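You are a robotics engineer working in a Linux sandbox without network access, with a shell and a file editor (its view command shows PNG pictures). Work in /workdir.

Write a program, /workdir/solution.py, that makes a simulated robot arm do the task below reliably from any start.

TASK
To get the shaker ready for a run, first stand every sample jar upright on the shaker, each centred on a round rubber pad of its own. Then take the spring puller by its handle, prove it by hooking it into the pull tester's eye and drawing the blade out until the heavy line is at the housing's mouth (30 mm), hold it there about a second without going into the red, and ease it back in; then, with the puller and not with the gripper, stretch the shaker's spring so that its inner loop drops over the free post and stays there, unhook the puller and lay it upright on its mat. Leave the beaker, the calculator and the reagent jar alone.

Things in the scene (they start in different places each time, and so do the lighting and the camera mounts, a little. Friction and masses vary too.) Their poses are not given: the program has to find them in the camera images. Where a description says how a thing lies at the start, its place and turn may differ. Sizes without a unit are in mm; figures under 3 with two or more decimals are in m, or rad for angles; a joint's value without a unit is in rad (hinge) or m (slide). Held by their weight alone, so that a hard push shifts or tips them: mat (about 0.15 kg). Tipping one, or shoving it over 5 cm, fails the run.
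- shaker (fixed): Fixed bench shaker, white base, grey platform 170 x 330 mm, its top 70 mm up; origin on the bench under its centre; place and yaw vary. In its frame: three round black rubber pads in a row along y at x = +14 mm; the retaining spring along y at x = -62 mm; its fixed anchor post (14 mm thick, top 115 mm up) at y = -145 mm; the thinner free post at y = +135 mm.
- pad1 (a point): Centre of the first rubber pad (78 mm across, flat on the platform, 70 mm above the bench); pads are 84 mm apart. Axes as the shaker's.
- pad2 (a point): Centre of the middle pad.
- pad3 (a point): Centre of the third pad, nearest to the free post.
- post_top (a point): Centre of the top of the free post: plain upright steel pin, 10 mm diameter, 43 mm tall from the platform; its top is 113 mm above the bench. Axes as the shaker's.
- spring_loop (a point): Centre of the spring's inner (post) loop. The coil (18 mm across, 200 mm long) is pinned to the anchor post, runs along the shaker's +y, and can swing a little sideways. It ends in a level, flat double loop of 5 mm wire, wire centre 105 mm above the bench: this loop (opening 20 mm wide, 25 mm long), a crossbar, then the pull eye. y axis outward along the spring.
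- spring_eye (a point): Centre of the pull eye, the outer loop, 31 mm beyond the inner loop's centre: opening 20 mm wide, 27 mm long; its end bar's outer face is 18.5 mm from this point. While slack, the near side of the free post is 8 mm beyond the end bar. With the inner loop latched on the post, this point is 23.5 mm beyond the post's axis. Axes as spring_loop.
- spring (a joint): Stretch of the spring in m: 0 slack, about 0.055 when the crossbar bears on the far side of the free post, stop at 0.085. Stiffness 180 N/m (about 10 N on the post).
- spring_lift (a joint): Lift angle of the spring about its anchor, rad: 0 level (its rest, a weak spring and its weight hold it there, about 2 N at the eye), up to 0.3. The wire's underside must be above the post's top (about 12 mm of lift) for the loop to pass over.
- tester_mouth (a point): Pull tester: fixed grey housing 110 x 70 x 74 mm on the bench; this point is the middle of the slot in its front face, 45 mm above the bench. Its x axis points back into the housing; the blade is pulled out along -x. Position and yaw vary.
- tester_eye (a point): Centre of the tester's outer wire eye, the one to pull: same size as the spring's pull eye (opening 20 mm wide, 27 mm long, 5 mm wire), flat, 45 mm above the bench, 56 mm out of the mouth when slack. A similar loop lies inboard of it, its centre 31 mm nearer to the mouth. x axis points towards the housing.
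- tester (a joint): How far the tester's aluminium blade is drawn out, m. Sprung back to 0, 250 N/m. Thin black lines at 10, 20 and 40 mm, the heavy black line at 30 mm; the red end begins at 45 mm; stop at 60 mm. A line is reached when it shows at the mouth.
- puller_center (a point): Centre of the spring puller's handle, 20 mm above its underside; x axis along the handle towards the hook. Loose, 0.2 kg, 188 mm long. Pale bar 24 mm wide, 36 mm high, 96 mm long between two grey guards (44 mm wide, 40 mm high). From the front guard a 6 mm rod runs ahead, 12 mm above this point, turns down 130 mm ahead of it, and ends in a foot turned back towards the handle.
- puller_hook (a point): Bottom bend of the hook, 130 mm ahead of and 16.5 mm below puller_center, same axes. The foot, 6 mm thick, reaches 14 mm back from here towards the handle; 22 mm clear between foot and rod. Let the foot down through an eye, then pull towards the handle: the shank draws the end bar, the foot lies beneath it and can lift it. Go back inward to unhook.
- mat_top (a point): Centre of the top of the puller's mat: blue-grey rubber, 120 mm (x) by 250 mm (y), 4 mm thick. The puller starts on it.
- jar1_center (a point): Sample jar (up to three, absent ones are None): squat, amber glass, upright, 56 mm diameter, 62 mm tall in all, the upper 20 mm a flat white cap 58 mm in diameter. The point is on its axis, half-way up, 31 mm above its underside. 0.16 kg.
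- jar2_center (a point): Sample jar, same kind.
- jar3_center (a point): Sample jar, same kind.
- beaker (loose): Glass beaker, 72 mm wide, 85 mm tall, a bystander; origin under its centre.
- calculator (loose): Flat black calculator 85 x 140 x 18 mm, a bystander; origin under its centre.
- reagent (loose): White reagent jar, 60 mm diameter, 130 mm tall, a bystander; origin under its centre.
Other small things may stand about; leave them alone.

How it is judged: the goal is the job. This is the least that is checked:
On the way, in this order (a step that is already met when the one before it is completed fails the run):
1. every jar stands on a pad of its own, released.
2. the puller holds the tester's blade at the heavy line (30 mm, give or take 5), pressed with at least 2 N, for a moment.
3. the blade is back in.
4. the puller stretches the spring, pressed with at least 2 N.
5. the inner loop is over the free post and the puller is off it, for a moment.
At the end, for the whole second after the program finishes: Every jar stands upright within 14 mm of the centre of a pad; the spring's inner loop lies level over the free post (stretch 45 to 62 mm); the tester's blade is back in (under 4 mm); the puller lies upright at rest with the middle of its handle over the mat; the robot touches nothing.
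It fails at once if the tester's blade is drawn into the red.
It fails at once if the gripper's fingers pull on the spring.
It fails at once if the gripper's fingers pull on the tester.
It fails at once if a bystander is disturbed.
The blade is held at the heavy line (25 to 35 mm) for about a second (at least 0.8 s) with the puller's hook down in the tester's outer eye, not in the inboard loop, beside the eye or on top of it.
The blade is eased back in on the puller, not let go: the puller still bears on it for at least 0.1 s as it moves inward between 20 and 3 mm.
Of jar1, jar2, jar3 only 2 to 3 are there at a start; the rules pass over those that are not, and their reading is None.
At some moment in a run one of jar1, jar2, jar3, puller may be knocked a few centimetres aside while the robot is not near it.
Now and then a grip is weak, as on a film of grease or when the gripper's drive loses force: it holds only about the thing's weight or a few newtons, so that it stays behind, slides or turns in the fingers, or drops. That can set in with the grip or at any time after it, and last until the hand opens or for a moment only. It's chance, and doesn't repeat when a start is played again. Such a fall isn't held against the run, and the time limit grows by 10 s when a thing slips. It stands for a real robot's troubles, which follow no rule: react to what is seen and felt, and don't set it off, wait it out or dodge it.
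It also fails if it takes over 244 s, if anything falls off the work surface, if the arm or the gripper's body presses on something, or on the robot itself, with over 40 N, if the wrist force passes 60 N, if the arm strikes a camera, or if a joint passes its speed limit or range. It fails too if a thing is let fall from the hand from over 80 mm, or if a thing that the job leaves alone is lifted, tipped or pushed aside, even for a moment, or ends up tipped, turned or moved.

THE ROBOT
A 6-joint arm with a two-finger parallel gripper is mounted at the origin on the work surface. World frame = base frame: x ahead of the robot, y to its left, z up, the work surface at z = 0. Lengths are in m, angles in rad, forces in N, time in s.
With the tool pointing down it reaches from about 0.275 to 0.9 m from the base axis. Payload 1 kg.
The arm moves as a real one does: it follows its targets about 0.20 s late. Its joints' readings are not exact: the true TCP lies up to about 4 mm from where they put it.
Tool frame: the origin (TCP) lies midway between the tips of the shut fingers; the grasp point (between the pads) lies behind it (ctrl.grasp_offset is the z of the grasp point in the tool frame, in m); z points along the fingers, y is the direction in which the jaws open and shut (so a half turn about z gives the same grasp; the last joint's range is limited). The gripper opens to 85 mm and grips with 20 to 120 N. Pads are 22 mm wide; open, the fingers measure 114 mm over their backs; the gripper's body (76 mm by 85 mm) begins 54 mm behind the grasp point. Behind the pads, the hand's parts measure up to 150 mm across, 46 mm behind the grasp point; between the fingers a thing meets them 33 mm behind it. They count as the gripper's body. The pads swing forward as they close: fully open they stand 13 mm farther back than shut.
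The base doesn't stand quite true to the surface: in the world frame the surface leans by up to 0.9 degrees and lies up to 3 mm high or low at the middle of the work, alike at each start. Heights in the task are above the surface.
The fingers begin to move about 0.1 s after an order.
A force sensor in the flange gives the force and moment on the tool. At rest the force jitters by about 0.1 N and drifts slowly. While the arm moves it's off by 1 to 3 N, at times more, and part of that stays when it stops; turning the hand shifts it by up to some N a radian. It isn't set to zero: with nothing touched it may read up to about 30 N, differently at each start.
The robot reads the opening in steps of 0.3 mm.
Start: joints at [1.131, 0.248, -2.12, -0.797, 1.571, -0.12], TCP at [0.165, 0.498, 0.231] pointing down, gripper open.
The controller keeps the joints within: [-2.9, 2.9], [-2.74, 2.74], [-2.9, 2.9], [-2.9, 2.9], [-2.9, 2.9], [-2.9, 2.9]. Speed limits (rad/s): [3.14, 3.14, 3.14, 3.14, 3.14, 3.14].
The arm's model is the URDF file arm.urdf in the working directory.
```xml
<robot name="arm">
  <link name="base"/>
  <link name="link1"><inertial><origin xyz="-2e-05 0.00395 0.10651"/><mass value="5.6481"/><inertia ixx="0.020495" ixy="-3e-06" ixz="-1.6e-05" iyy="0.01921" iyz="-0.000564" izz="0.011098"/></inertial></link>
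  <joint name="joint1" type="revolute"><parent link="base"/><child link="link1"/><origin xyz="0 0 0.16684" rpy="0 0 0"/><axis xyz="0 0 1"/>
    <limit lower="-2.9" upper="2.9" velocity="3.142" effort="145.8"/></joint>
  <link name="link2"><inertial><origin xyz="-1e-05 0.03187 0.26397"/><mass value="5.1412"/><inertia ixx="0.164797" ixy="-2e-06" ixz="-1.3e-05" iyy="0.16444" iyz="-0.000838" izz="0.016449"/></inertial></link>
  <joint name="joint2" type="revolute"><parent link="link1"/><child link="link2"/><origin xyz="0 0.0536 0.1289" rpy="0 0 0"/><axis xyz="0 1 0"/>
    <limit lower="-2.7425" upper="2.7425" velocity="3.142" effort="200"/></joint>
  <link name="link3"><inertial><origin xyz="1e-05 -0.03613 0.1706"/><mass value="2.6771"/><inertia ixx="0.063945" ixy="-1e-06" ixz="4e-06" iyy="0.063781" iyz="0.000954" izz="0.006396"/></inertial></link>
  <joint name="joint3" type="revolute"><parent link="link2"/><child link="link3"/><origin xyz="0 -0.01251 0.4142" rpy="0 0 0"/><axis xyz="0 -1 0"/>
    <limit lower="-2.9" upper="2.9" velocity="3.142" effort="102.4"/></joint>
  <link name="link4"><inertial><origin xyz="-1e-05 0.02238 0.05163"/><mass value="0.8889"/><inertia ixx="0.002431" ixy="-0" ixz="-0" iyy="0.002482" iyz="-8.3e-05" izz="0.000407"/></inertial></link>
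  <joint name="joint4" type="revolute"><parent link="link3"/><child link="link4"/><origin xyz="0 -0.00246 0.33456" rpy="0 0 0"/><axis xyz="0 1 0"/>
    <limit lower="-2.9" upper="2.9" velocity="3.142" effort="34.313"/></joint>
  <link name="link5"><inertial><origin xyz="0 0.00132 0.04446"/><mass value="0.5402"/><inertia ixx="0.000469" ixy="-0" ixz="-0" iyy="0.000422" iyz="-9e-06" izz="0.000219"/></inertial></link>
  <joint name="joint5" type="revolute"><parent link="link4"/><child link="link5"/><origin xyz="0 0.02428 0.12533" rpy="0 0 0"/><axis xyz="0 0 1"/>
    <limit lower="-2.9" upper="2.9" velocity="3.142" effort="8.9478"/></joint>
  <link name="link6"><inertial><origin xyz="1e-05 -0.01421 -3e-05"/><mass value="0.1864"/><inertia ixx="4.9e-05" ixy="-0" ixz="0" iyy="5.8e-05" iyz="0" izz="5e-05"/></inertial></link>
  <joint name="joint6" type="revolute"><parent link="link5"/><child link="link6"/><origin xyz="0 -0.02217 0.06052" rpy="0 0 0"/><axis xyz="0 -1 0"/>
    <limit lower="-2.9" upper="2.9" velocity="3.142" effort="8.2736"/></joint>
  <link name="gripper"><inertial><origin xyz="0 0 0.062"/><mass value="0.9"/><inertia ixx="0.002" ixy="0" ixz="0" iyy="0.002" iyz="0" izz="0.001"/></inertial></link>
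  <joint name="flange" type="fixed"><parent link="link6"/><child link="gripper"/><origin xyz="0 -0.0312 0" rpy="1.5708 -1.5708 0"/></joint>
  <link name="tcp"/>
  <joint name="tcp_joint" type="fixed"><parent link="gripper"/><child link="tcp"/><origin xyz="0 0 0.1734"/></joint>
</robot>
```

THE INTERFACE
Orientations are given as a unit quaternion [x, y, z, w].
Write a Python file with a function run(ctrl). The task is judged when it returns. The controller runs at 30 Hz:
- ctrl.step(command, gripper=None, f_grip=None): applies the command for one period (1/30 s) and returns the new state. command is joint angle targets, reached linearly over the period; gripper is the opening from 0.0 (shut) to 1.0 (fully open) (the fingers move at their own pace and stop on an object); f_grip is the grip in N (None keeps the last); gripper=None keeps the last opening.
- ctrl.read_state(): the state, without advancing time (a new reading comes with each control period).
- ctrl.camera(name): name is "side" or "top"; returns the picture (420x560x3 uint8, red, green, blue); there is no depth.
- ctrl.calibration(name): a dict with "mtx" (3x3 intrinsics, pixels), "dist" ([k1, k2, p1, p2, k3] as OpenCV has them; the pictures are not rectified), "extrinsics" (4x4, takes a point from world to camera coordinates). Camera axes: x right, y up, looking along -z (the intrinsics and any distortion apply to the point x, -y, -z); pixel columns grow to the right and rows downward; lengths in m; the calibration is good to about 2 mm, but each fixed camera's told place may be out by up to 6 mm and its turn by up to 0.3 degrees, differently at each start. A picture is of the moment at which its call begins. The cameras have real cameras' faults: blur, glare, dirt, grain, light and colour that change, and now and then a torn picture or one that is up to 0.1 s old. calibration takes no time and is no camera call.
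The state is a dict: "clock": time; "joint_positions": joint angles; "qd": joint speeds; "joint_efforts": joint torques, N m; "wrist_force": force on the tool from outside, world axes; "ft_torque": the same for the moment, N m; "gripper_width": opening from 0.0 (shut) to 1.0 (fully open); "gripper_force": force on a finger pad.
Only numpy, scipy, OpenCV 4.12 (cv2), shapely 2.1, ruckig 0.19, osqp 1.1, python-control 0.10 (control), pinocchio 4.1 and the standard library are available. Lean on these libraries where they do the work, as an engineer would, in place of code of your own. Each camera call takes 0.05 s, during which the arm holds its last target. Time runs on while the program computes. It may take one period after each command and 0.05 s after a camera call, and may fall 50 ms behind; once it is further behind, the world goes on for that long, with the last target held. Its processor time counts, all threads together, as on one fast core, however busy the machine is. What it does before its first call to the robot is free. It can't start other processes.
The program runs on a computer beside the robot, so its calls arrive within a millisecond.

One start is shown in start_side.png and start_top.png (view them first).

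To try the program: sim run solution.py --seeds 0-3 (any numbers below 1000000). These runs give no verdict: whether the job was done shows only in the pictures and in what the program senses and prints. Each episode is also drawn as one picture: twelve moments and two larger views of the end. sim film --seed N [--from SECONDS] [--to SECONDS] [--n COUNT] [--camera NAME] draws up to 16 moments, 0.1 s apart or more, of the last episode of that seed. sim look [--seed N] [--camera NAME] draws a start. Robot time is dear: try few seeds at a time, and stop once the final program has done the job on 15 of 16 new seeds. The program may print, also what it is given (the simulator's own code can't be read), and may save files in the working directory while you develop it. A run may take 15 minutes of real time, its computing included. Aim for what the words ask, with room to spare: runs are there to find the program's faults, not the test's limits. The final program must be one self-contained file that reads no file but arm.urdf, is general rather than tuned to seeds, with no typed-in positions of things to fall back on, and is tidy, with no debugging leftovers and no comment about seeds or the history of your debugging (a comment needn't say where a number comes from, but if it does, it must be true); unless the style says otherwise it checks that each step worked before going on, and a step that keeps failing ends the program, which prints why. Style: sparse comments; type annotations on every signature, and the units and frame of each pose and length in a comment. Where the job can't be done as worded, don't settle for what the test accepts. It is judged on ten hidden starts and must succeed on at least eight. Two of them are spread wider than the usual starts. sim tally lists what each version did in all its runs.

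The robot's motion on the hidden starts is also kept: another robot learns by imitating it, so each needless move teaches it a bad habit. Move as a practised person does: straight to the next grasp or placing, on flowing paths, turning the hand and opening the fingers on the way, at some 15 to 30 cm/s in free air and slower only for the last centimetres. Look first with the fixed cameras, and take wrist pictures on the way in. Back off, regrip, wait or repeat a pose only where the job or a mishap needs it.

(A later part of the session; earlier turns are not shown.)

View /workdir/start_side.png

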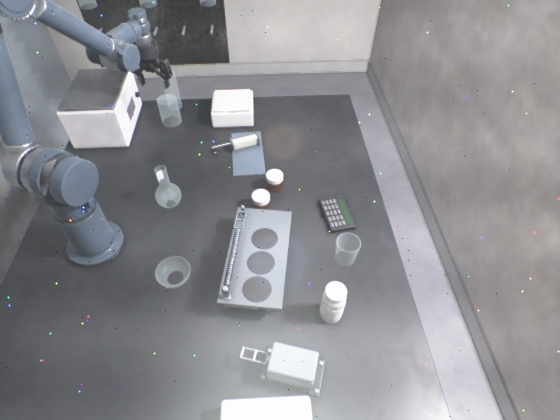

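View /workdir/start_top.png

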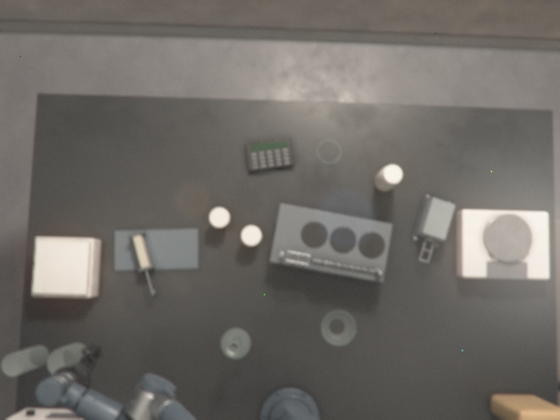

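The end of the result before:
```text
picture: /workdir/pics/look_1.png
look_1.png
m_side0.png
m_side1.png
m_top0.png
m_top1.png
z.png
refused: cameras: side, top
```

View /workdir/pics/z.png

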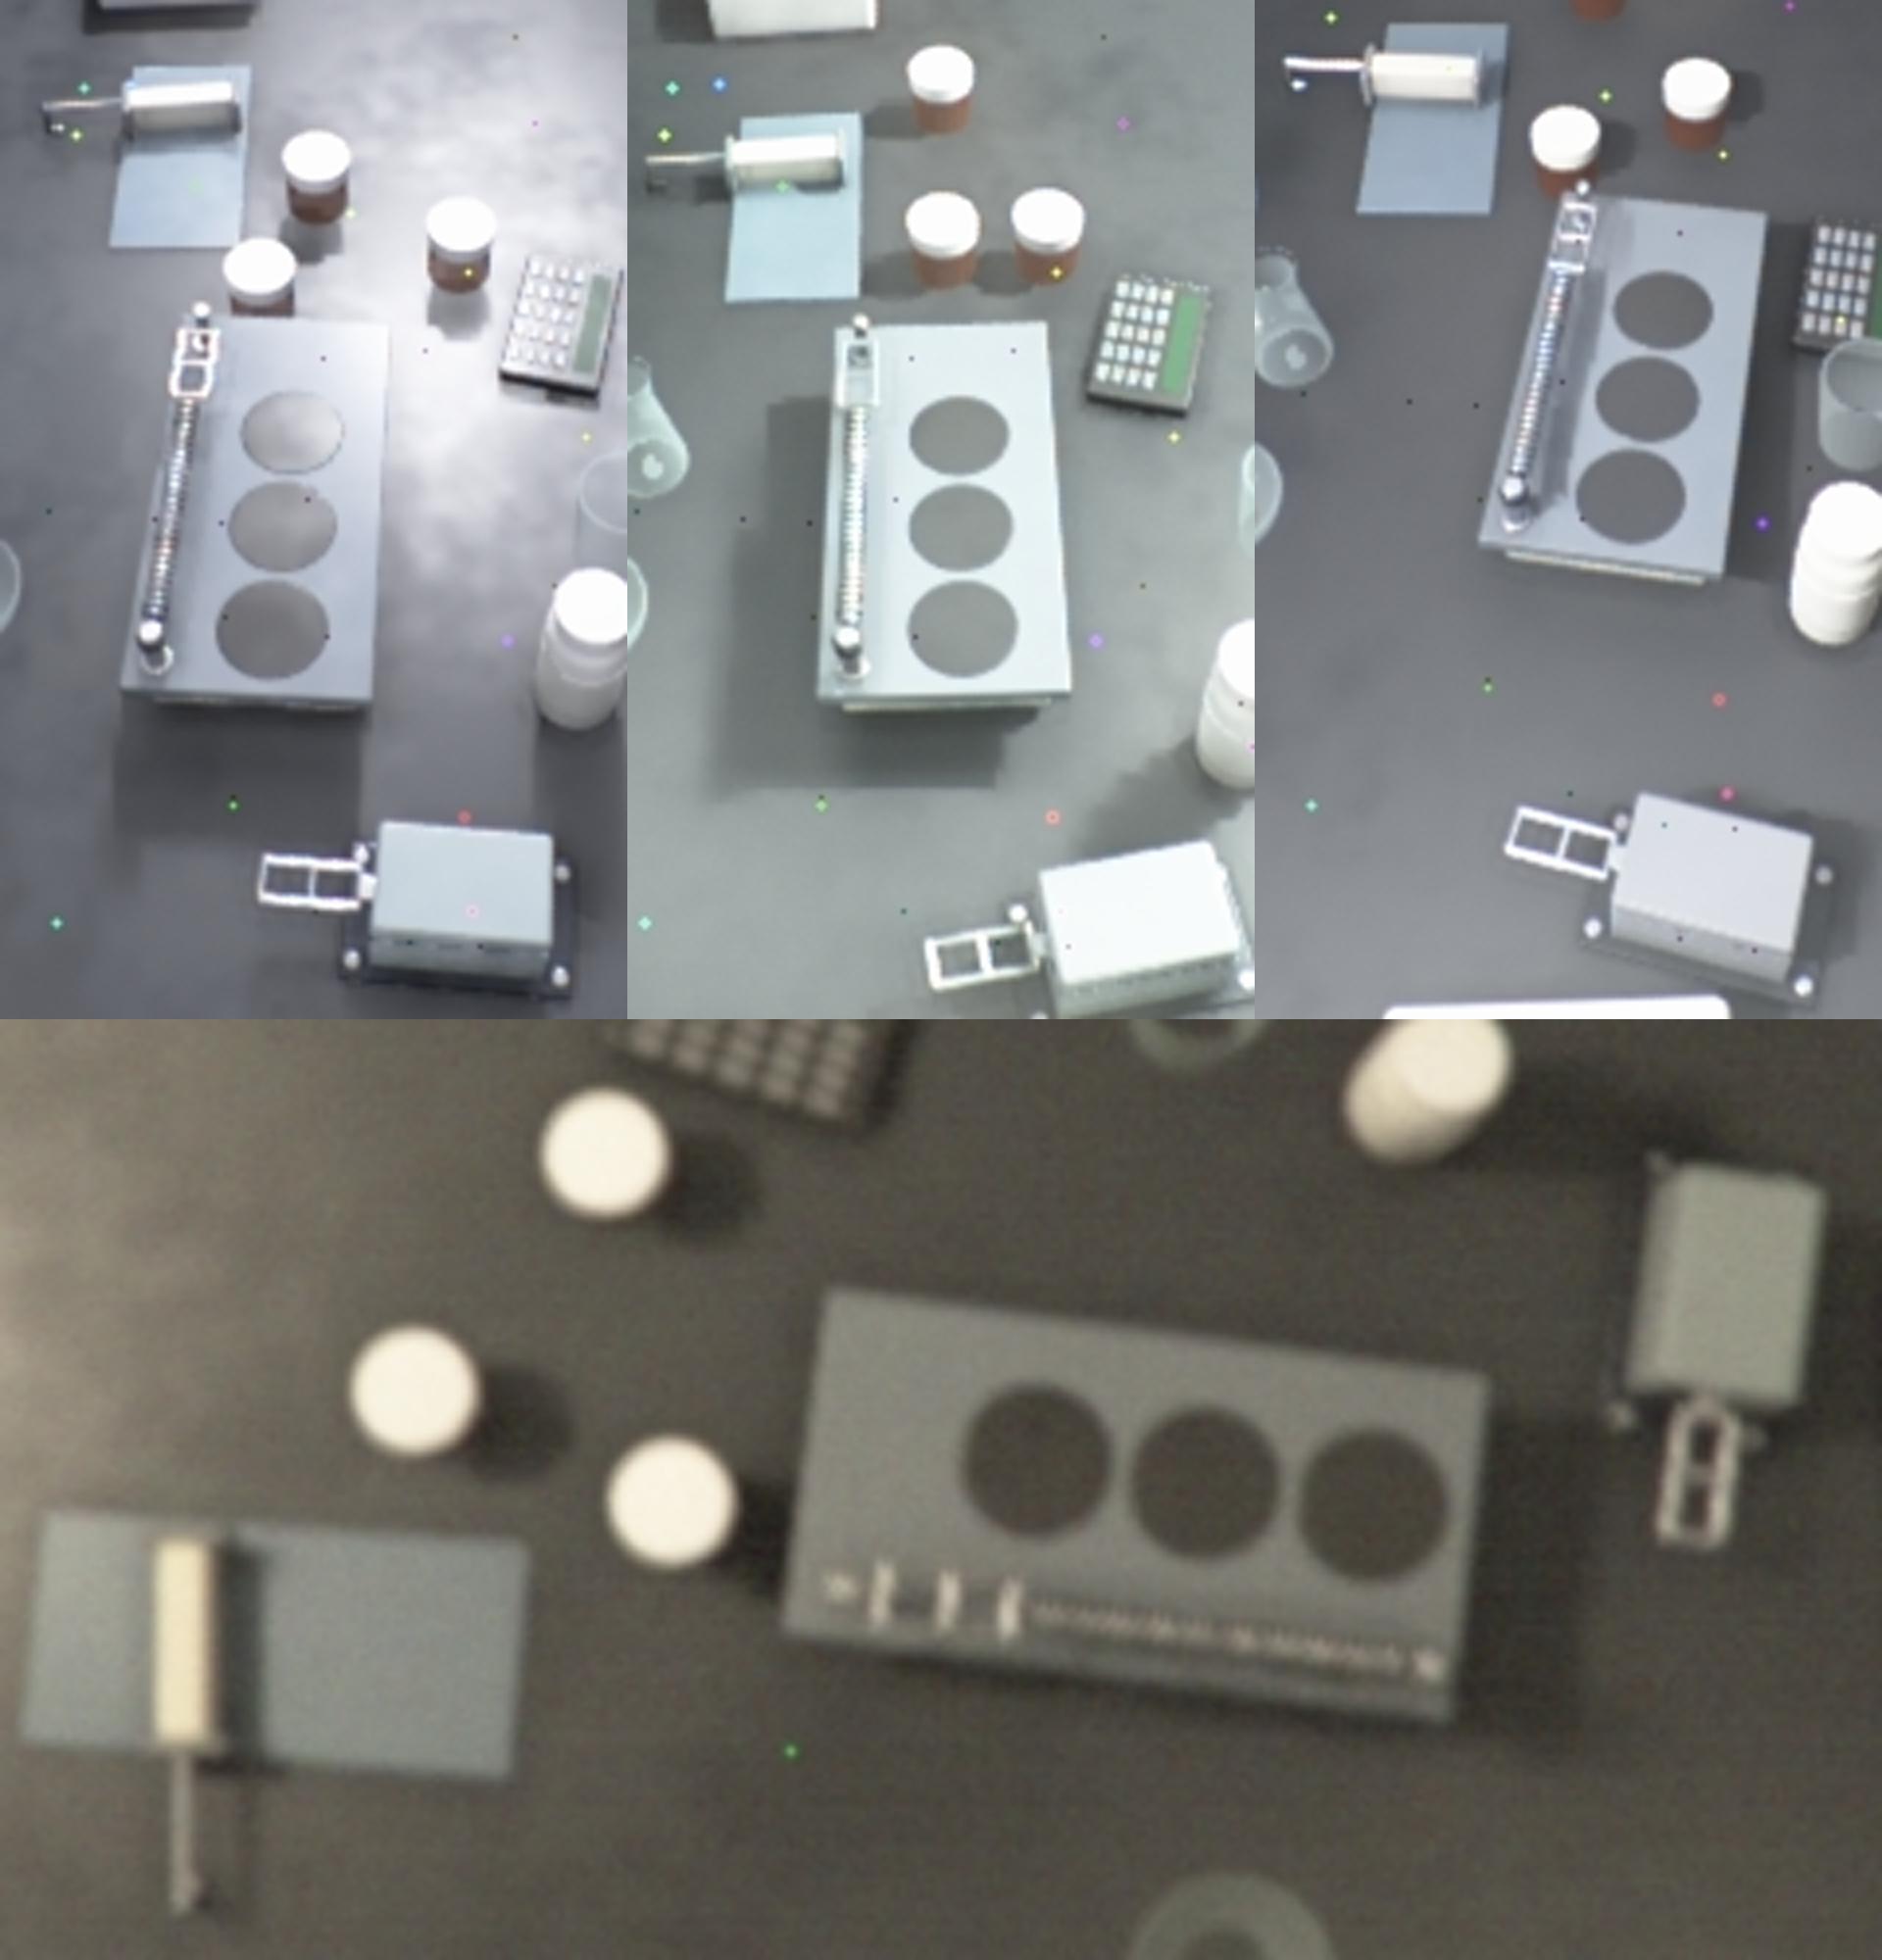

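```bash
cd /workdir; cat > dev/vis0.py <<'E'
import numpy as np, cv2, pickle, time, sys
from scipy.spatial.transform import Rotation as Rot
cv2.setNumThreads(1)
EDGE,WIRE=0,1
def seg(a,b,kind,step=0.008):
    a,b=np.array(a)/1e3,np.array(b)/1e3
    n=max(2,int(round(np.linalg.norm(b-a)/step)));t=(np.arange(n)+.5)/n
    return np.c_[a+t[:,None]*(b-a),np.tile((b-a)/np.linalg.norm(b-a),(n,1)),np.full(n,kind)]
def ring(c,r,n,dark=False):
    a=np.arange(n)*2*np.pi/n;s=-1 if dark else 1;z=0*a
    return np.c_[np.array(c)/1e3+r/1e3*np.c_[np.cos(a),np.sin(a),z],s*np.c_[-np.sin(a),np.cos(a),z],z]
def rect(x0,x1,y0,y1,z,step,m=4):
    return np.vstack([seg((x0+m,y0,z),(x1-m,y0,z),EDGE,step),seg((x1,y0+m,z),(x1,y1-m,z),EDGE,step),seg((x1-m,y1,z),(x0+m,y1,z),EDGE,step),seg((x0,y1-m,z),(x0,y0+m,z),EDGE,step)])
def pose(x,y,z,yaw):
    T=np.eye(4);c,s=np.cos(yaw),np.sin(yaw);T[:2,:2]=[[c,-s],[s,c]];T[:3,3]=x,y,z;return T
class Cam:
    def __init__(s,cal):
        s.K=cal['mtx'];s.E=np.diag([1,-1,-1,1.])@cal['extrinsics']
        s.maps=cv2.initUndistortRectifyMap(s.K,cal['dist'],None,s.K,(560,420),cv2.CV_32FC1)
        s.P=s.K@s.E[:3];s.c=-s.E[:3,:3].T@s.E[:3,3]
    def set(s,ims):
        s.rgb=cv2.remap(np.median(np.array(ims),0).astype(np.float32),*s.maps,cv2.INTER_CUBIC);s.g=s.rgb.mean(2)
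    def proj(s,p):
        h=p@s.P[:,:3].T+s.P[:,3];return h[...,:2]/h[...,2:]
    def ortho(s,img,z,x0,y0,res,size):
        H=s.P@np.array([[res,0,x0],[0,res,y0],[0,0,z],[0,0,1]])
        return cv2.warpPerspective(img,H,size,flags=cv2.INTER_LINEAR|cv2.WARP_INVERSE_MAP,borderMode=cv2.BORDER_REPLICATE)
def load(i):
    d=pickle.load(open(f'/workdir/data/s{i}.pkl','rb'));cs=[]
    for n in('top','side'):
        c=Cam(d['cal'][n]);c.set(d[n][:3]);cs.append(c)
    return cs
RES=.005;X0,Y0=.15,-.7;SIZE=(170,280)
def field(c,z):
    o=cv2.GaussianBlur(c.ortho(cv2.GaussianBlur(np.log(c.g.clip(0)+20),(0,0),.7),z,X0,Y0,RES,SIZE),(0,0),.8)
    g=np.dstack([cv2.Sobel(o,cv2.CV_32F,1,0,scale=1/8),cv2.Sobel(o,cv2.CV_32F,0,1,scale=1/8)])
    return g/(np.linalg.norm(g,axis=2,keepdims=True)+.015)
def search(cs,m,yaws):
    F=[field(c,m[0,2]) for c in cs];F=F[0]+cv2.GaussianBlur(F[1],(0,0),.8)
    r=int(np.abs(np.linalg.norm(m[:,:2],axis=1)).max()/RES)+2
    F=cv2.copyMakeBorder(F,r,r,r,r,cv2.BORDER_CONSTANT)
    S=[]
    for y in yaws:
        R=pose(0,0,0,y)[:2,:2];p=np.rint(m[:,:2]@R.T/RES).astype(int)+r;n=np.c_[-m[:,4],m[:,3]]@R.T
        S.append(sum(F[v:v+SIZE[1],u:u+SIZE[0]]@k.astype(np.float32) for (u,v),k in zip(p,n))/len(m))
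    S=np.array(S);b=S.max(0);a=S.argmax(0);out=[]
    for _ in range(6):
        v,u=np.unravel_index(b.argmax(),b.shape);out.append((X0+u*RES,Y0+v*RES,yaws[a[v,u]],b[v,u]));cv2.circle(b,(int(u),int(v)),8,-9,-1)
    return np.array(out)
PADS=np.vstack([ring((0,y,70),39,16,True) for y in(-84,0,84)])
HOUS=rect(-55,55,-35,35,74,.012)
BAR=rect(-48,48,-12,12,42,.008)
CAP=ring((0,0,62),29,24)
if __name__=='__main__':
  np.set_printoptions(precision=2,suppress=True,linewidth=200)
  for i in range(24):
    cs=load(i);t=time.time()
    r=[search(cs,m,np.radians(np.arange(0,180,st))) for m,st in((PADS,7.5),(HOUS,10),(BAR,10),(CAP,180))]
    print(i,'%.2f'%(time.time()-t),*[(str(x[0])+' %.2f'%x[1,3]) for x in r[:3]],r[3][:,3])
E
python3 dev/vis0.py
```

```text
0 0.08 [ 0.66 -0.14  2.62  1.52] 1.23 [ 0.65 -0.41  2.79  1.71] 1.26 [0.44 0.34 2.79 1.59] 1.31 [1.79 1.76 1.75 1.23 1.22 1.16]
1 0.07 [0.58 0.01 3.01 1.58] 1.28 [ 0.65 -0.29  2.97  1.7 ] 1.34 [0.42 0.32 2.97 1.71] 1.32 [1.85 1.84 1.32 1.25 1.24 1.23]
2 0.07 [ 0.53 -0.1   0.    1.6 ] 1.36 [ 0.64 -0.37  0.    1.71] 1.29 [0.52 0.44 0.35 1.73] 1.24 [1.85 1.81 1.81 1.31 1.13 1.1 ]
3 0.07 [ 0.52 -0.11  3.01  1.49] 1.32 [ 0.62 -0.38  2.97  1.7 ] 1.26 [0.43 0.4  0.17 1.63] 1.30 [1.75 1.72 1.52 1.23 1.08 1.08]
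4 0.07 [ 0.54 -0.07  3.01  1.23] 0.93 [ 0.53 -0.4   2.97  1.42] 1.22 [ 0.53 -0.19  0.    1.37] 1.34 [1.64 1.64 1.62 1.29 1.18 1.17]
5 0.07 [ 0.51 -0.04  2.88  1.08] 0.95 [ 0.5  -0.36  2.79  1.62] 1.10 [0.4  0.38 0.17 1.19] 1.16 [1.73 1.63 1.53 1.23 1.14 1.09]
6 0.07 [ 0.55 -0.08  2.88  1.38] 1.06 [ 0.6  -0.37  2.97  1.68] 1.26 [0.51 0.45 0.35 1.71] 1.34 [1.84 1.82 1.31 1.21 1.2  1.2 ]
7 0.07 [ 0.55 -0.11  0.    1.59] 1.31 [ 0.64 -0.4   0.17  1.71] 1.30 [0.42 0.35 0.   1.54] 1.27 [1.76 1.76 1.73 1.33 1.13 1.11]
8 0.07 [ 0.59 -0.08  3.01  1.52] 1.16 [ 0.61 -0.43  2.79  1.66] 1.42 [0.4  0.31 2.97 1.47] 1.28 [1.79 1.78 1.76 1.32 1.29 1.24]
9 0.07 [ 0.52 -0.11  0.13  1.45] 1.21 [ 0.61 -0.35  0.17  1.57] 1.10 [0.45 0.41 0.17 1.39] 1.28 [1.71 1.65 1.44 1.16 1.13 1.  ]
10 0.07 [0.54 0.01 2.88 1.41] 1.12 [ 0.55 -0.27  2.97  1.6 ] 1.34 [0.49 0.46 0.35 1.47] 1.22 [1.83 1.79 1.76 1.2  1.18 1.16]
11 0.07 [ 0.49 -0.11  2.75  1.35] 0.91 [0.57 0.03 2.79 1.22] 1.21 [0.44 0.4  0.17 1.35] 1.21 [1.69 1.66 1.42 1.13 1.13 1.12]
12 0.07 [ 0.5  -0.02  0.    1.65] 1.21 [ 0.62 -0.35  0.    1.6 ] 1.30 [0.39 0.34 0.   1.38] 1.25 [1.74 1.71 1.69 1.37 1.18 1.16]
13 0.07 [ 0.52 -0.1   0.    0.9 ] 0.87 [ 0.61 -0.39  0.    1.58] 1.15 [0.41 0.34 0.   1.61] 1.36 [1.77 1.75 1.73 1.2  1.09 1.07]
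14 0.07 [ 0.68 -0.09  2.88  1.48] 1.02 [ 0.67 -0.37  2.79  1.72] 1.26 [0.46 0.29 2.97 1.48] 1.18 [1.78 1.78 1.76 1.36 1.32 1.2 ]
15 0.07 [ 0.66 -0.04  2.62  1.56] 1.24 [ 0.64 -0.38  2.79  1.67] 1.28 [0.42 0.4  0.35 1.55] 1.26 [1.79 1.77 1.43 1.34 1.22 1.2 ]
16 0.07 [ 0.55 -0.05  0.    1.69] 1.27 [ 0.66 -0.34  0.17  1.69] 1.40 [0.39 0.36 0.35 1.48] 1.28 [1.78 1.75 1.75 1.45 1.36 1.23]
17 0.07 [ 0.51 -0.11  0.    1.41] 1.01 [ 0.59 -0.37  0.    1.6 ] 1.14 [0.38 0.31 2.79 1.6 ] 1.34 [1.82 1.79 1.79 1.22 1.15 1.14]
18 0.07 [ 0.49 -0.09  3.01  1.52] 1.20 [ 0.6  -0.39  0.    1.7 ] 1.24 [0.46 0.27 2.79 1.56] 1.19 [1.82 1.81 1.76 1.22 1.17 1.17]
19 0.07 [ 0.5  -0.12  3.01  1.56] 1.21 [ 0.57 -0.42  0.    1.67] 1.47 [0.45 0.37 0.17 1.56] 1.45 [1.79 1.78 1.76 1.24 1.23 1.2 ]
20 0.08 [0.55 0.08 3.01 1.63] 1.18 [ 0.64 -0.22  0.    1.57] 1.33 [0.4  0.35 0.17 1.52] 1.32 [1.77 1.76 1.36 1.34 1.19 1.18]
21 0.08 [0.52 0.02 0.13 1.39] 1.10 [ 0.68 -0.23  0.17  1.59] 1.11 [0.49 0.26 0.17 1.44] 1.20 [1.72 1.72 1.71 1.11 1.1  1.08]
22 0.07 [ 0.58 -0.06  0.    1.58] 1.38 [ 0.69 -0.3   0.17  1.74] 1.26 [0.43 0.35 0.17 1.69] 1.28 [1.81 1.8  1.34 1.17 1.16 1.15]
23 0.07 [ 0.53 -0.08  2.88  1.52] 1.18 [ 0.58 -0.37  2.97  1.73] 1.26 [0.41 0.32 2.97 1.51] 1.12 [1.73 1.73 1.71 1.21 1.15 1.13]
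```

```bash
cd /workdir; cat > dev/vis1.py <<'E'
from vis0 import *
def measure(c,m,T,reach):
    p=m[:,:3]@T[:3,:3].T+T[:3,3];uv=c.proj(p);t=c.proj(p+1e-3*m[:,3:6]@T[:3,:3].T)-uv
    t/=np.linalg.norm(t,axis=1,keepdims=True);n=np.c_[t[:,1],-t[:,0]]
    d=np.arange(-reach-2,reach+2.01,.5)
    prof=0
    for k in(-1,0,1):
        q=(uv[:,None]+k*t[:,None]+d[None,:,None]*n[:,None]).astype(np.float32)
        prof=prof+cv2.remap(c.g,q[...,0],q[...,1],cv2.INTER_CUBIC)/3
    lvl=prof.mean(1,keepdims=True)+20
    e=(prof[:,6:-2]-prof[:,2:-6])/lvl
    w=(prof[:,4:-4]-.5*(prof[:,8:]+prof[:,:-8])-.25*abs(prof[:,8:]-prof[:,:-8]))/lvl
    r=np.where(m[:,6:7]==WIRE,w,e);d=d[4:-4]
    pk=(r[:,1:-1]>=r[:,2:])&(r[:,1:-1]>r[:,:-2])
    k=(np.where(pk,r[:,1:-1],0).clip(0)**.5*np.exp(-.5*(d[1:-1]/reach)**2)).argmax(1);i=np.arange(len(m))
    a,b,cc=r[i,k],r[i,k+1],r[i,k+2]
    off=d[k+1]+.25*(a-cc)/np.minimum(a-2*b+cc,-1e-6)*pk[i,k]
    s=b.clip(0)*pk[i,k]
    return p,uv,n,off,s**2/(s**2+.05**2)
def fit(c,m,x,reaches=(5,3,2,2)):
    x=np.array(x,float);g=0.
    for R in reaches:
        p,uv,n,off,w=measure(c,m,pose(*x),R)
        J=[]
        for dp in(np.array([1.,0,0]),np.array([0,1.,0]),np.cross([0,0,1.],p-x[:3])):
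            J.append(((c.proj(p+1e-4*dp)-uv)*n).sum(1)/1e-4)
        J=np.array(J+[1.*(m[:,6]==EDGE)]).T;dx=np.array([0,0,0,g]);Pr=np.diag([.02,.02,.3,.5])**2;Pr=np.linalg.inv(Pr)
        for sc in(R/2,R/3,R/4,R/4):
            W=w/(1+((off-J@dx)/sc)**2)**2
            dx=np.linalg.solve(J.T@(J*W[:,None])/.09+Pr,J.T@(W*off)/.09)
        x[[0,1,3]]+=dx[:3];g=dx[3]
    res=off-J@dx
    return x,(w*np.exp(-.5*(res/.6)**2)).mean(),g,(uv+off[:,None]*n,W)
PY=-.034
SHAKER=np.vstack([ring((14,PY*1e3+y,70),39,28,True) for y in(-84,0,84)]+[rect(-85,85,-165,165,70,.012)])
def loops(x0,x1,x2,z): return np.vstack([seg((x0+3,y,z),(x2-3,y,z),WIRE,.005) for y in(-12.5,12.5)]+[seg((x,-8,z),(x,8,z),WIRE,.003) for x in(x0,x1)])
TESTER=np.vstack([rect(0,110,-35,35,74,.007),loops(-72,-40,-10,45)])
PULLER=np.vstack([rect(-48,48,-12,12,38,.005,3),seg((60,0,32),(126,0,32),WIRE,.004)])
def cap(c,x):
    m=ring((0,0,62),29,32);v=c.c-x[:3]
    m[m[:,:2]@v[:2]>0,2]=.042
    return m
def best(cs,m,cands,off,z=0,flips=(0,np.pi)):
    out=[]
    for x,y,a,s in cands:
        for f in flips:
            o=np.array([x,y])-pose(0,0,0,a+f)[:2,:2]@off
            r=[fit(c,m,(*o,z,a+f)) for c in cs]
            out.append((r[0][1]+r[1][1],r))
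    out.sort(key=lambda o:-o[0]);return out
def scene(cs):
    Y=lambda st:np.radians(np.arange(0,180,st))
    sh=best(cs,SHAKER,search(cs,PADS,Y(6))[:3],(.014,PY))
    te=best(cs,TESTER,search(cs,HOUS,Y(10)),(.055,0))
    pu=best(cs,PULLER,search(cs,BAR,Y(10)),(0,0),.004)
    js=[]
    for x,y,a,s in search(cs,CAP,[0]):
        r=[fit(c,cap(c,np.array([x,y,0])),(x,y,0,0)) for c in cs];js.append((r[0][1]+r[1][1],r))
    return sh,te,pu,js
if __name__=='__main__':
  np.set_printoptions(precision=1,suppress=True,linewidth=200)
  f=lambda o:'%.2f/%.2f d%s g%.1f,%.1f'%(o[1][0][1],o[1][1][1],(o[1][1][0]-o[1][0][0])[[0,1,3]]*[1e3,1e3,57.3],o[1][0][2],o[1][1][2])
  tiles=[]
  for i in range(24):
    cs=load(i);t=time.time();sh,te,pu,js=scene(cs)
    print(i,'%.2f'%(time.time()-t),*[f(o[0])+' n%.2f |'%o[1][0] for o in(sh,te,pu)]);print('     ',*['%.2f/%.2f %s'%(o[1][0][1],o[1][1][1],(o[1][1][0]-o[1][0][0])[:2]*1e3) for o in js])
    if i in(3,5,11,13):
      for o in(sh[0],te[0],pu[0],js[0]):
        for c,r in zip(cs,o[1]):
            q,W=r[3];ce=q.mean(0);s=230/(np.ptp(q,axis=0).max()+16);A=np.array([[s,0,115-s*ce[0]],[0,s,115-s*ce[1]]])
            im=cv2.warpAffine(c.rgb.clip(0,255).astype(np.uint8)[...,::-1],A,(230,230),flags=cv2.INTER_CUBIC)
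            for k,w in zip(q,W): cv2.circle(im,np.rint(A@[*k,1]).astype(int),1,(0,int(255*w),int(255*(1-w))),-1)
            tiles.append(im)
  cv2.imwrite('/workdir/pics/z.png',np.vstack([np.hstack(tiles[k*8:k*8+8]) for k in range(4)]))
E
python3 dev/vis1.py
```

View /workdir/pics/z.png

```text
0 0.21 0.80/0.80 d[-6.6 -1.5  0.4] g-0.5,-0.2 n1.13 | 0.89/0.95 d[-6.3 -2.4 -0.1] g0.0,0.4 n1.11 | 0.90/0.91 d[-7.4 -2.3 -1.2] g-0.5,-0.6 n1.34 |
      0.96/0.83 [-8.6  0.2] 0.94/0.93 [-8.8  1.5] 0.91/0.91 [-9.7  1.7] 0.57/0.40 [ 8.1 11.6] 0.28/0.26 [1.4 7.9] 0.35/0.33 [-1.6  4.9]
1 0.20 0.80/0.87 d[1.  0.1 0.5] g-0.5,-0.2 n1.16 | 0.79/0.92 d[ 2.9 -2.6 -0.1] g0.1,0.1 n1.12 | 0.92/0.95 d[-1.7 -1.1 -0.3] g-0.3,-0.3 n1.45 |
      0.95/0.99 [-2.   2.6] 0.98/0.86 [-1.3  5.7] 0.87/0.33 [-3.4 -3.4] 0.28/0.41 [-0.8  1. ] 0.53/0.60 [  2.3 -21.4] 0.37/0.32 [-2.  8.]
2 0.19 0.80/0.81 d[ 1.2  3.6 -0.2] g-0.4,-0.1 n1.09 | 0.87/0.90 d[ 0.   4.1 -0.4] g-0.3,0.5 n1.04 | 0.90/0.94 d[-2.7 -3.7 -0.6] g-0.2,-0.4 n1.38 |
      0.98/0.78 [1.2 9.6] 0.96/0.89 [1.5 0.6] 0.98/0.84 [-0.2  3.1] 0.88/0.29 [-1.8  0.7] 0.31/0.29 [5.4 5.5] 0.34/0.37 [ 2.3 -1.4]
3 0.21 0.86/0.73 d[-2.1  3.1  0.4] g-0.5,0.2 n1.11 | 0.85/0.93 d[-1.5  2.7 -0.1] g-0.4,0.4 n1.06 | 0.93/0.91 d[-4.1  1.7  0.2] g-0.2,-0.4 n1.37 |
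      0.98/0.73 [-2.8  4.4] 0.98/0.72 [-3.9  5.7] 0.96/0.75 [-3.1 15.1] 0.52/0.39 [ 9.5 16.1] 0.24/0.23 [-3.2  3.5] 0.46/0.30 [-6.1  6.1]
4 0.21 0.83/0.87 d[  5.2 -15.1   0. ] g-0.4,-0.2 n1.15 | 0.22/0.92 d[ 10.7  -1.5 -10.2] g-0.3,0.3 n0.89 | 0.30/0.74 d[-0.6 -7.  -5.8] g-0.3,0.9 n0.95 |
      0.93/0.90 [  5.3 -14. ] 0.93/0.91 [  4.9 -13.2] 0.97/0.91 [  4.9 -13.2] 0.63/0.37 [-3.4 12.4] 0.23/0.23 [ 5.8 -5.1] 0.32/0.20 [ 6.2 -3.1]
5 0.21 0.85/0.39 d[-0.5  0.9  0.8] g-0.4,-0.1 n0.82 | 0.81/0.86 d[ 0.8 -2.8 -0.3] g0.1,0.1 n1.00 | 0.90/0.26 d[8.5 8.1 0.6] g-0.7,-1.5 n0.92 |
      0.96/0.86 [-0.8  7.4] 0.96/0.80 [-2.1  7.1] 0.92/0.76 [-3.2  8.2] 0.56/0.29 [15.4 13.5] 0.36/0.53 [-2.6  3.1] 0.28/0.27 [-1.6  4.3]
6 0.20 0.77/0.87 d[ 4.1  7.8 -0.1] g-0.4,-0.2 n1.13 | 0.81/0.93 d[ 1.6  6.6 -0.4] g-0.0,0.2 n1.09 | 0.88/0.89 d[3.7 7.5 1.4] g-0.3,-0.1 n1.33 |
      0.96/0.94 [4.8 9.9] 0.96/0.91 [5.2 7.9] 0.83/0.33 [ 5.  -5.4] 0.56/0.56 [  1.1 -14.9] 0.35/0.33 [ 2.5 13.8] 0.30/0.36 [ 0.7 10.8]
7 0.20 0.84/0.85 d[-3.4  4.5  0.1] g-0.5,-0.2 n1.16 | 0.88/0.88 d[-3.6  2.6 -0.1] g-0.1,-0.1 n1.04 | 0.91/0.91 d[-6.9  3.8 -0.7] g-0.2,-0.8 n1.40 |
      0.96/0.89 [-4.9  8.7] 0.97/0.92 [-4.2  7.8] 0.89/0.98 [-4.8  9. ] 0.92/0.21 [-4.  -5.4] 0.36/0.30 [-1.7 19.3] 0.27/0.21 [ 1.8 -7.3]
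8 0.21 0.81/0.86 d[-2.3 -4.1  0.2] g-0.5,-0.1 n1.14 | 0.87/0.91 d[-1.7 -4.6 -0. ] g-0.1,0.2 n1.09 | 0.93/0.84 d[-1.2 -7.6  0.1] g-0.6,-0.4 n1.29 |
      0.98/0.90 [-3.7 -2.9] 0.97/0.88 [-3.  -4.2] 0.96/0.92 [-3.5 -4.6] 0.83/0.25 [-4.1 -9.2] 0.31/0.36 [-9.1 -4.4] 0.27/0.35 [-2.5  1. ]
9 0.21 0.85/0.72 d[-11.4   0.1   0.5] g-0.5,0.1 n1.03 | 0.81/0.89 d[-9.1 -0.6  0. ] g-0.3,0.4 n1.05 | 0.62/0.89 d[-14.9   1.    0.9] g-1.2,-0.5 n1.22 |
      0.96/0.80 [-13.5  11. ] 0.92/0.83 [-14.8  13.8] 0.96/0.77 [-14.8   8. ] 0.57/0.41 [-0.6 11.6] 0.44/0.52 [-2.8 -0.2] 0.23/0.26 [-0.7  5.8]
10 0.20 0.82/0.77 d[-2.   9.   0.5] g-0.4,-0.1 n1.10 | 0.86/0.90 d[-1.4  5.   0.1] g0.1,0.4 n1.09 | 0.86/0.92 d[-2.7 13.8  0.4] g-0.6,-0.2 n1.34 |
      0.97/0.92 [-3.4  9.7] 0.96/0.89 [-3.6 13.6] 0.93/0.89 [-4.2 14.7] 0.56/0.24 [5.4 7.6] 0.28/0.29 [2.  6.7] 0.35/0.55 [-2.7  2.8]
11 0.20 0.70/0.78 d[8.1 1.7 0.1] g-0.7,-0.3 n1.04 | 0.43/0.73 d[ 8.8 -1.4 -0.5] g-0.7,-0.2 n0.79 | 0.73/0.76 d[7.2 6.8 0.6] g-1.3,-0.6 n1.07 |
      0.97/0.90 [7.3 8.5] 0.98/0.86 [7.7 8.1] 0.96/0.72 [6.5 4.7] 0.23/0.24 [-3.6  7.7] 0.33/0.31 [ 4.9 10.9] 0.13/0.43 [-9.9 -2.9]
12 0.20 0.78/0.84 d[-7.7 -1.8  0.4] g-0.4,-0.1 n1.14 | 0.85/0.90 d[-5.2 -2.7  0.4] g0.1,0.0 n1.03 | 0.91/0.72 d[-10.9  -3.1   1.4] g-0.8,-0.4 n1.17 |
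      0.98/0.95 [-10.6   3.5] 0.98/0.96 [-11.1   1.9] 0.98/0.96 [-12.    1.6] 0.74/0.49 [-26.1  -2.8] 0.28/0.40 [-6.   1.2] 0.36/0.30 [-4.5 12.5]
13 0.21 0.81/0.59 d[-10.1  -0.   -0. ] g-0.4,0.6 n0.99 | 0.81/0.91 d[-10.1  -2.3  -0.4] g-0.2,0.3 n1.03 | 0.92/0.92 d[-9.8 -1.5  0.4] g0.1,-0.2 n1.38 |
      0.96/0.84 [-10.5   9.2] 0.96/0.71 [-11.4   1.6] 0.93/0.80 [-11.5   2.6] 0.56/0.46 [ 0.6 11.5] 0.30/0.31 [-6.4  3.8] 0.49/0.57 [-5.1  0.4]
14 0.21 0.76/0.85 d[ 0.1 -6.2 -0.2] g-0.2,0.0 n1.11 | 0.93/0.92 d[-0.1 -7.3 -0.6] g0.2,0.3 n1.14 | 0.94/0.87 d[ -1.2 -10.7  -1. ] g-0.4,-0.4 n1.46 |
      0.97/0.87 [-0.9 -6.4] 0.96/0.91 [-0.4 -7.3] 0.97/0.96 [-0.2 -7.9] 0.91/0.27 [-3.1 -3.7] 0.79/0.25 [-13.8  10. ] 0.23/0.28 [1.6 4.8]
15 0.20 0.82/0.78 d[-1.2 -1.8 -0.1] g-0.3,-0.2 n1.09 | 0.89/0.93 d[-1.8 -3.6 -1.2] g0.6,0.3 n1.12 | 0.94/0.82 d[-0.3 -4.1 -0.2] g-0.6,-0.4 n1.30 |
      0.96/0.90 [-0.8 -1.4] 0.97/0.88 [-1.6 -2.4] 0.91/0.22 [-0.1 -8.7] 0.82/0.15 [-8.  12.1] 0.28/0.25 [-1.7  0.3] 0.28/0.30 [1.3 6.2]
16 0.20 0.79/0.86 d[3.8 2.2 0.3] g-0.3,-0.2 n1.16 | 0.84/0.90 d[ 5.2  1.2 -0. ] g0.0,-0.2 n1.05 | 0.92/0.70 d[2.4 1.1 0.8] g-0.7,-0.5 n1.17 |
      0.96/0.96 [2.2 6.1] 0.98/0.96 [0.9 4.1] 0.98/0.96 [1.2 6. ] 0.88/0.28 [ 0.9 -1. ] 0.47/0.53 [-18.3  -3.7] 0.25/0.32 [-4.8  7.5]
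17 0.21 0.85/0.71 d[ 4.6 -8.1  0.1] g-0.5,0.1 n1.06 | 0.83/0.90 d[ 5.2 -9.9 -0.2] g-0.3,0.3 n1.08 | 0.93/0.86 d[  6.3 -10.9  -1. ] g-0.4,-0.5 n1.32 |
      0.97/0.77 [4.3 3. ] 0.90/0.83 [3.  4.8] 0.96/0.81 [3.6 2.8] 0.24/0.24 [ 9.4 -0.6] 0.28/0.36 [0.8 3.5] 0.37/0.20 [7.  7.2]
18 0.21 0.78/0.83 d[-2.1  3.1  0.2] g-0.6,-0.2 n1.15 | 0.81/0.93 d[-2.2 -0.4 -0.2] g-0.4,0.1 n1.06 | 0.85/0.88 d[ 4.4  4.7 -0.5] g-1.0,-0.5 n1.33 |
      0.97/0.98 [-2.3  8.6] 0.98/0.88 [-1.9  9.5] 0.92/0.93 [-2.8 12.4] 0.41/0.52 [7.9 6.1] 0.36/0.28 [-4.9  8.8] 0.27/0.32 [-1.5  6.9]
19 0.21 0.83/0.83 d[2.7 1.  0.2] g-0.4,-0.1 n1.14 | 0.83/0.89 d[ 2.8  1.8 -0. ] g-0.3,0.2 n1.10 | 0.94/0.84 d[ 2.7 -2.7  0.1] g-0.9,-0.5 n1.46 |
      0.97/0.90 [0.7 2.1] 0.97/0.96 [1.2 1.3] 0.98/0.92 [1.9 0.4] 0.23/0.48 [ 3.1 -7.2] 0.32/0.21 [ 9.7 10.1] 0.34/0.24 [ 4.  11.8]
20 0.21 0.78/0.84 d[-2.3 -4.6 -0. ] g-0.3,-0.1 n1.11 | 0.84/0.91 d[-3.  -7.4 -0.4] g0.1,-0.1 n1.08 | 0.91/0.82 d[-2.  -5.7 -0.6] g-0.6,-0.5 n1.28 |
      0.98/0.97 [-2.2  0.2] 0.98/0.96 [-2.6 -1.2] 0.88/0.27 [-5.3 -8. ] 0.23/0.32 [-9.6 -7.4] 0.31/0.31 [-2.2  6.7] 0.33/0.32 [-1.7  6.2]
21 0.23 0.73/0.81 d[ -9.9 -10.6   0.1] g-0.5,-0.1 n1.11 | 0.90/0.91 d[-10.6 -10.1  -0.3] g-0.2,0.5 n1.10 | 0.87/0.90 d[ -8.4 -13.3  -0.5] g-0.1,-0.1 n1.36 |
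      0.89/0.89 [-10.7 -12.3] 0.95/0.89 [-11.2 -11.2] 0.97/0.96 [-11.5 -10.2] 0.15/0.38 [-8.4  7.4] 0.39/0.31 [-5.1  9.4] 0.35/0.32 [-5.5  8.1]
22 0.21 0.79/0.83 d[-2.3  5.2  0.1] g-0.5,-0.2 n1.12 | 0.90/0.95 d[-1.1  2.7  0. ] g-0.3,0.2 n1.13 | 0.92/0.95 d[-4.8  4.8 -0.1] g-0.3,-0.5 n1.40 |
      0.94/0.90 [-4.2  8.1] 0.96/0.86 [-4.8  8.9] 0.91/0.28 [-1.8 -9. ] 0.35/0.24 [ 0.7 17.7] 0.23/0.35 [-5.5 11.1] 0.37/0.28 [ 4.  -4.2]
23 0.21 0.80/0.81 d[-7.1  0.1  0.5] g-0.4,-0.2 n1.09 | 0.84/0.94 d[-5.3 -1.  -0.1] g0.1,0.1 n1.13 | 0.91/0.83 d[-5.9 -3.4  0.9] g-0.3,-0.7 n1.27 |
      0.95/0.93 [-11.    2.7] 0.97/0.96 [-11.    4.1] 0.91/0.88 [-12.4   3.6] 0.81/0.21 [-14.4   1.5] 0.24/0.26 [-1.3 11.4] 0.42/0.59 [-12.1   1.3]
```

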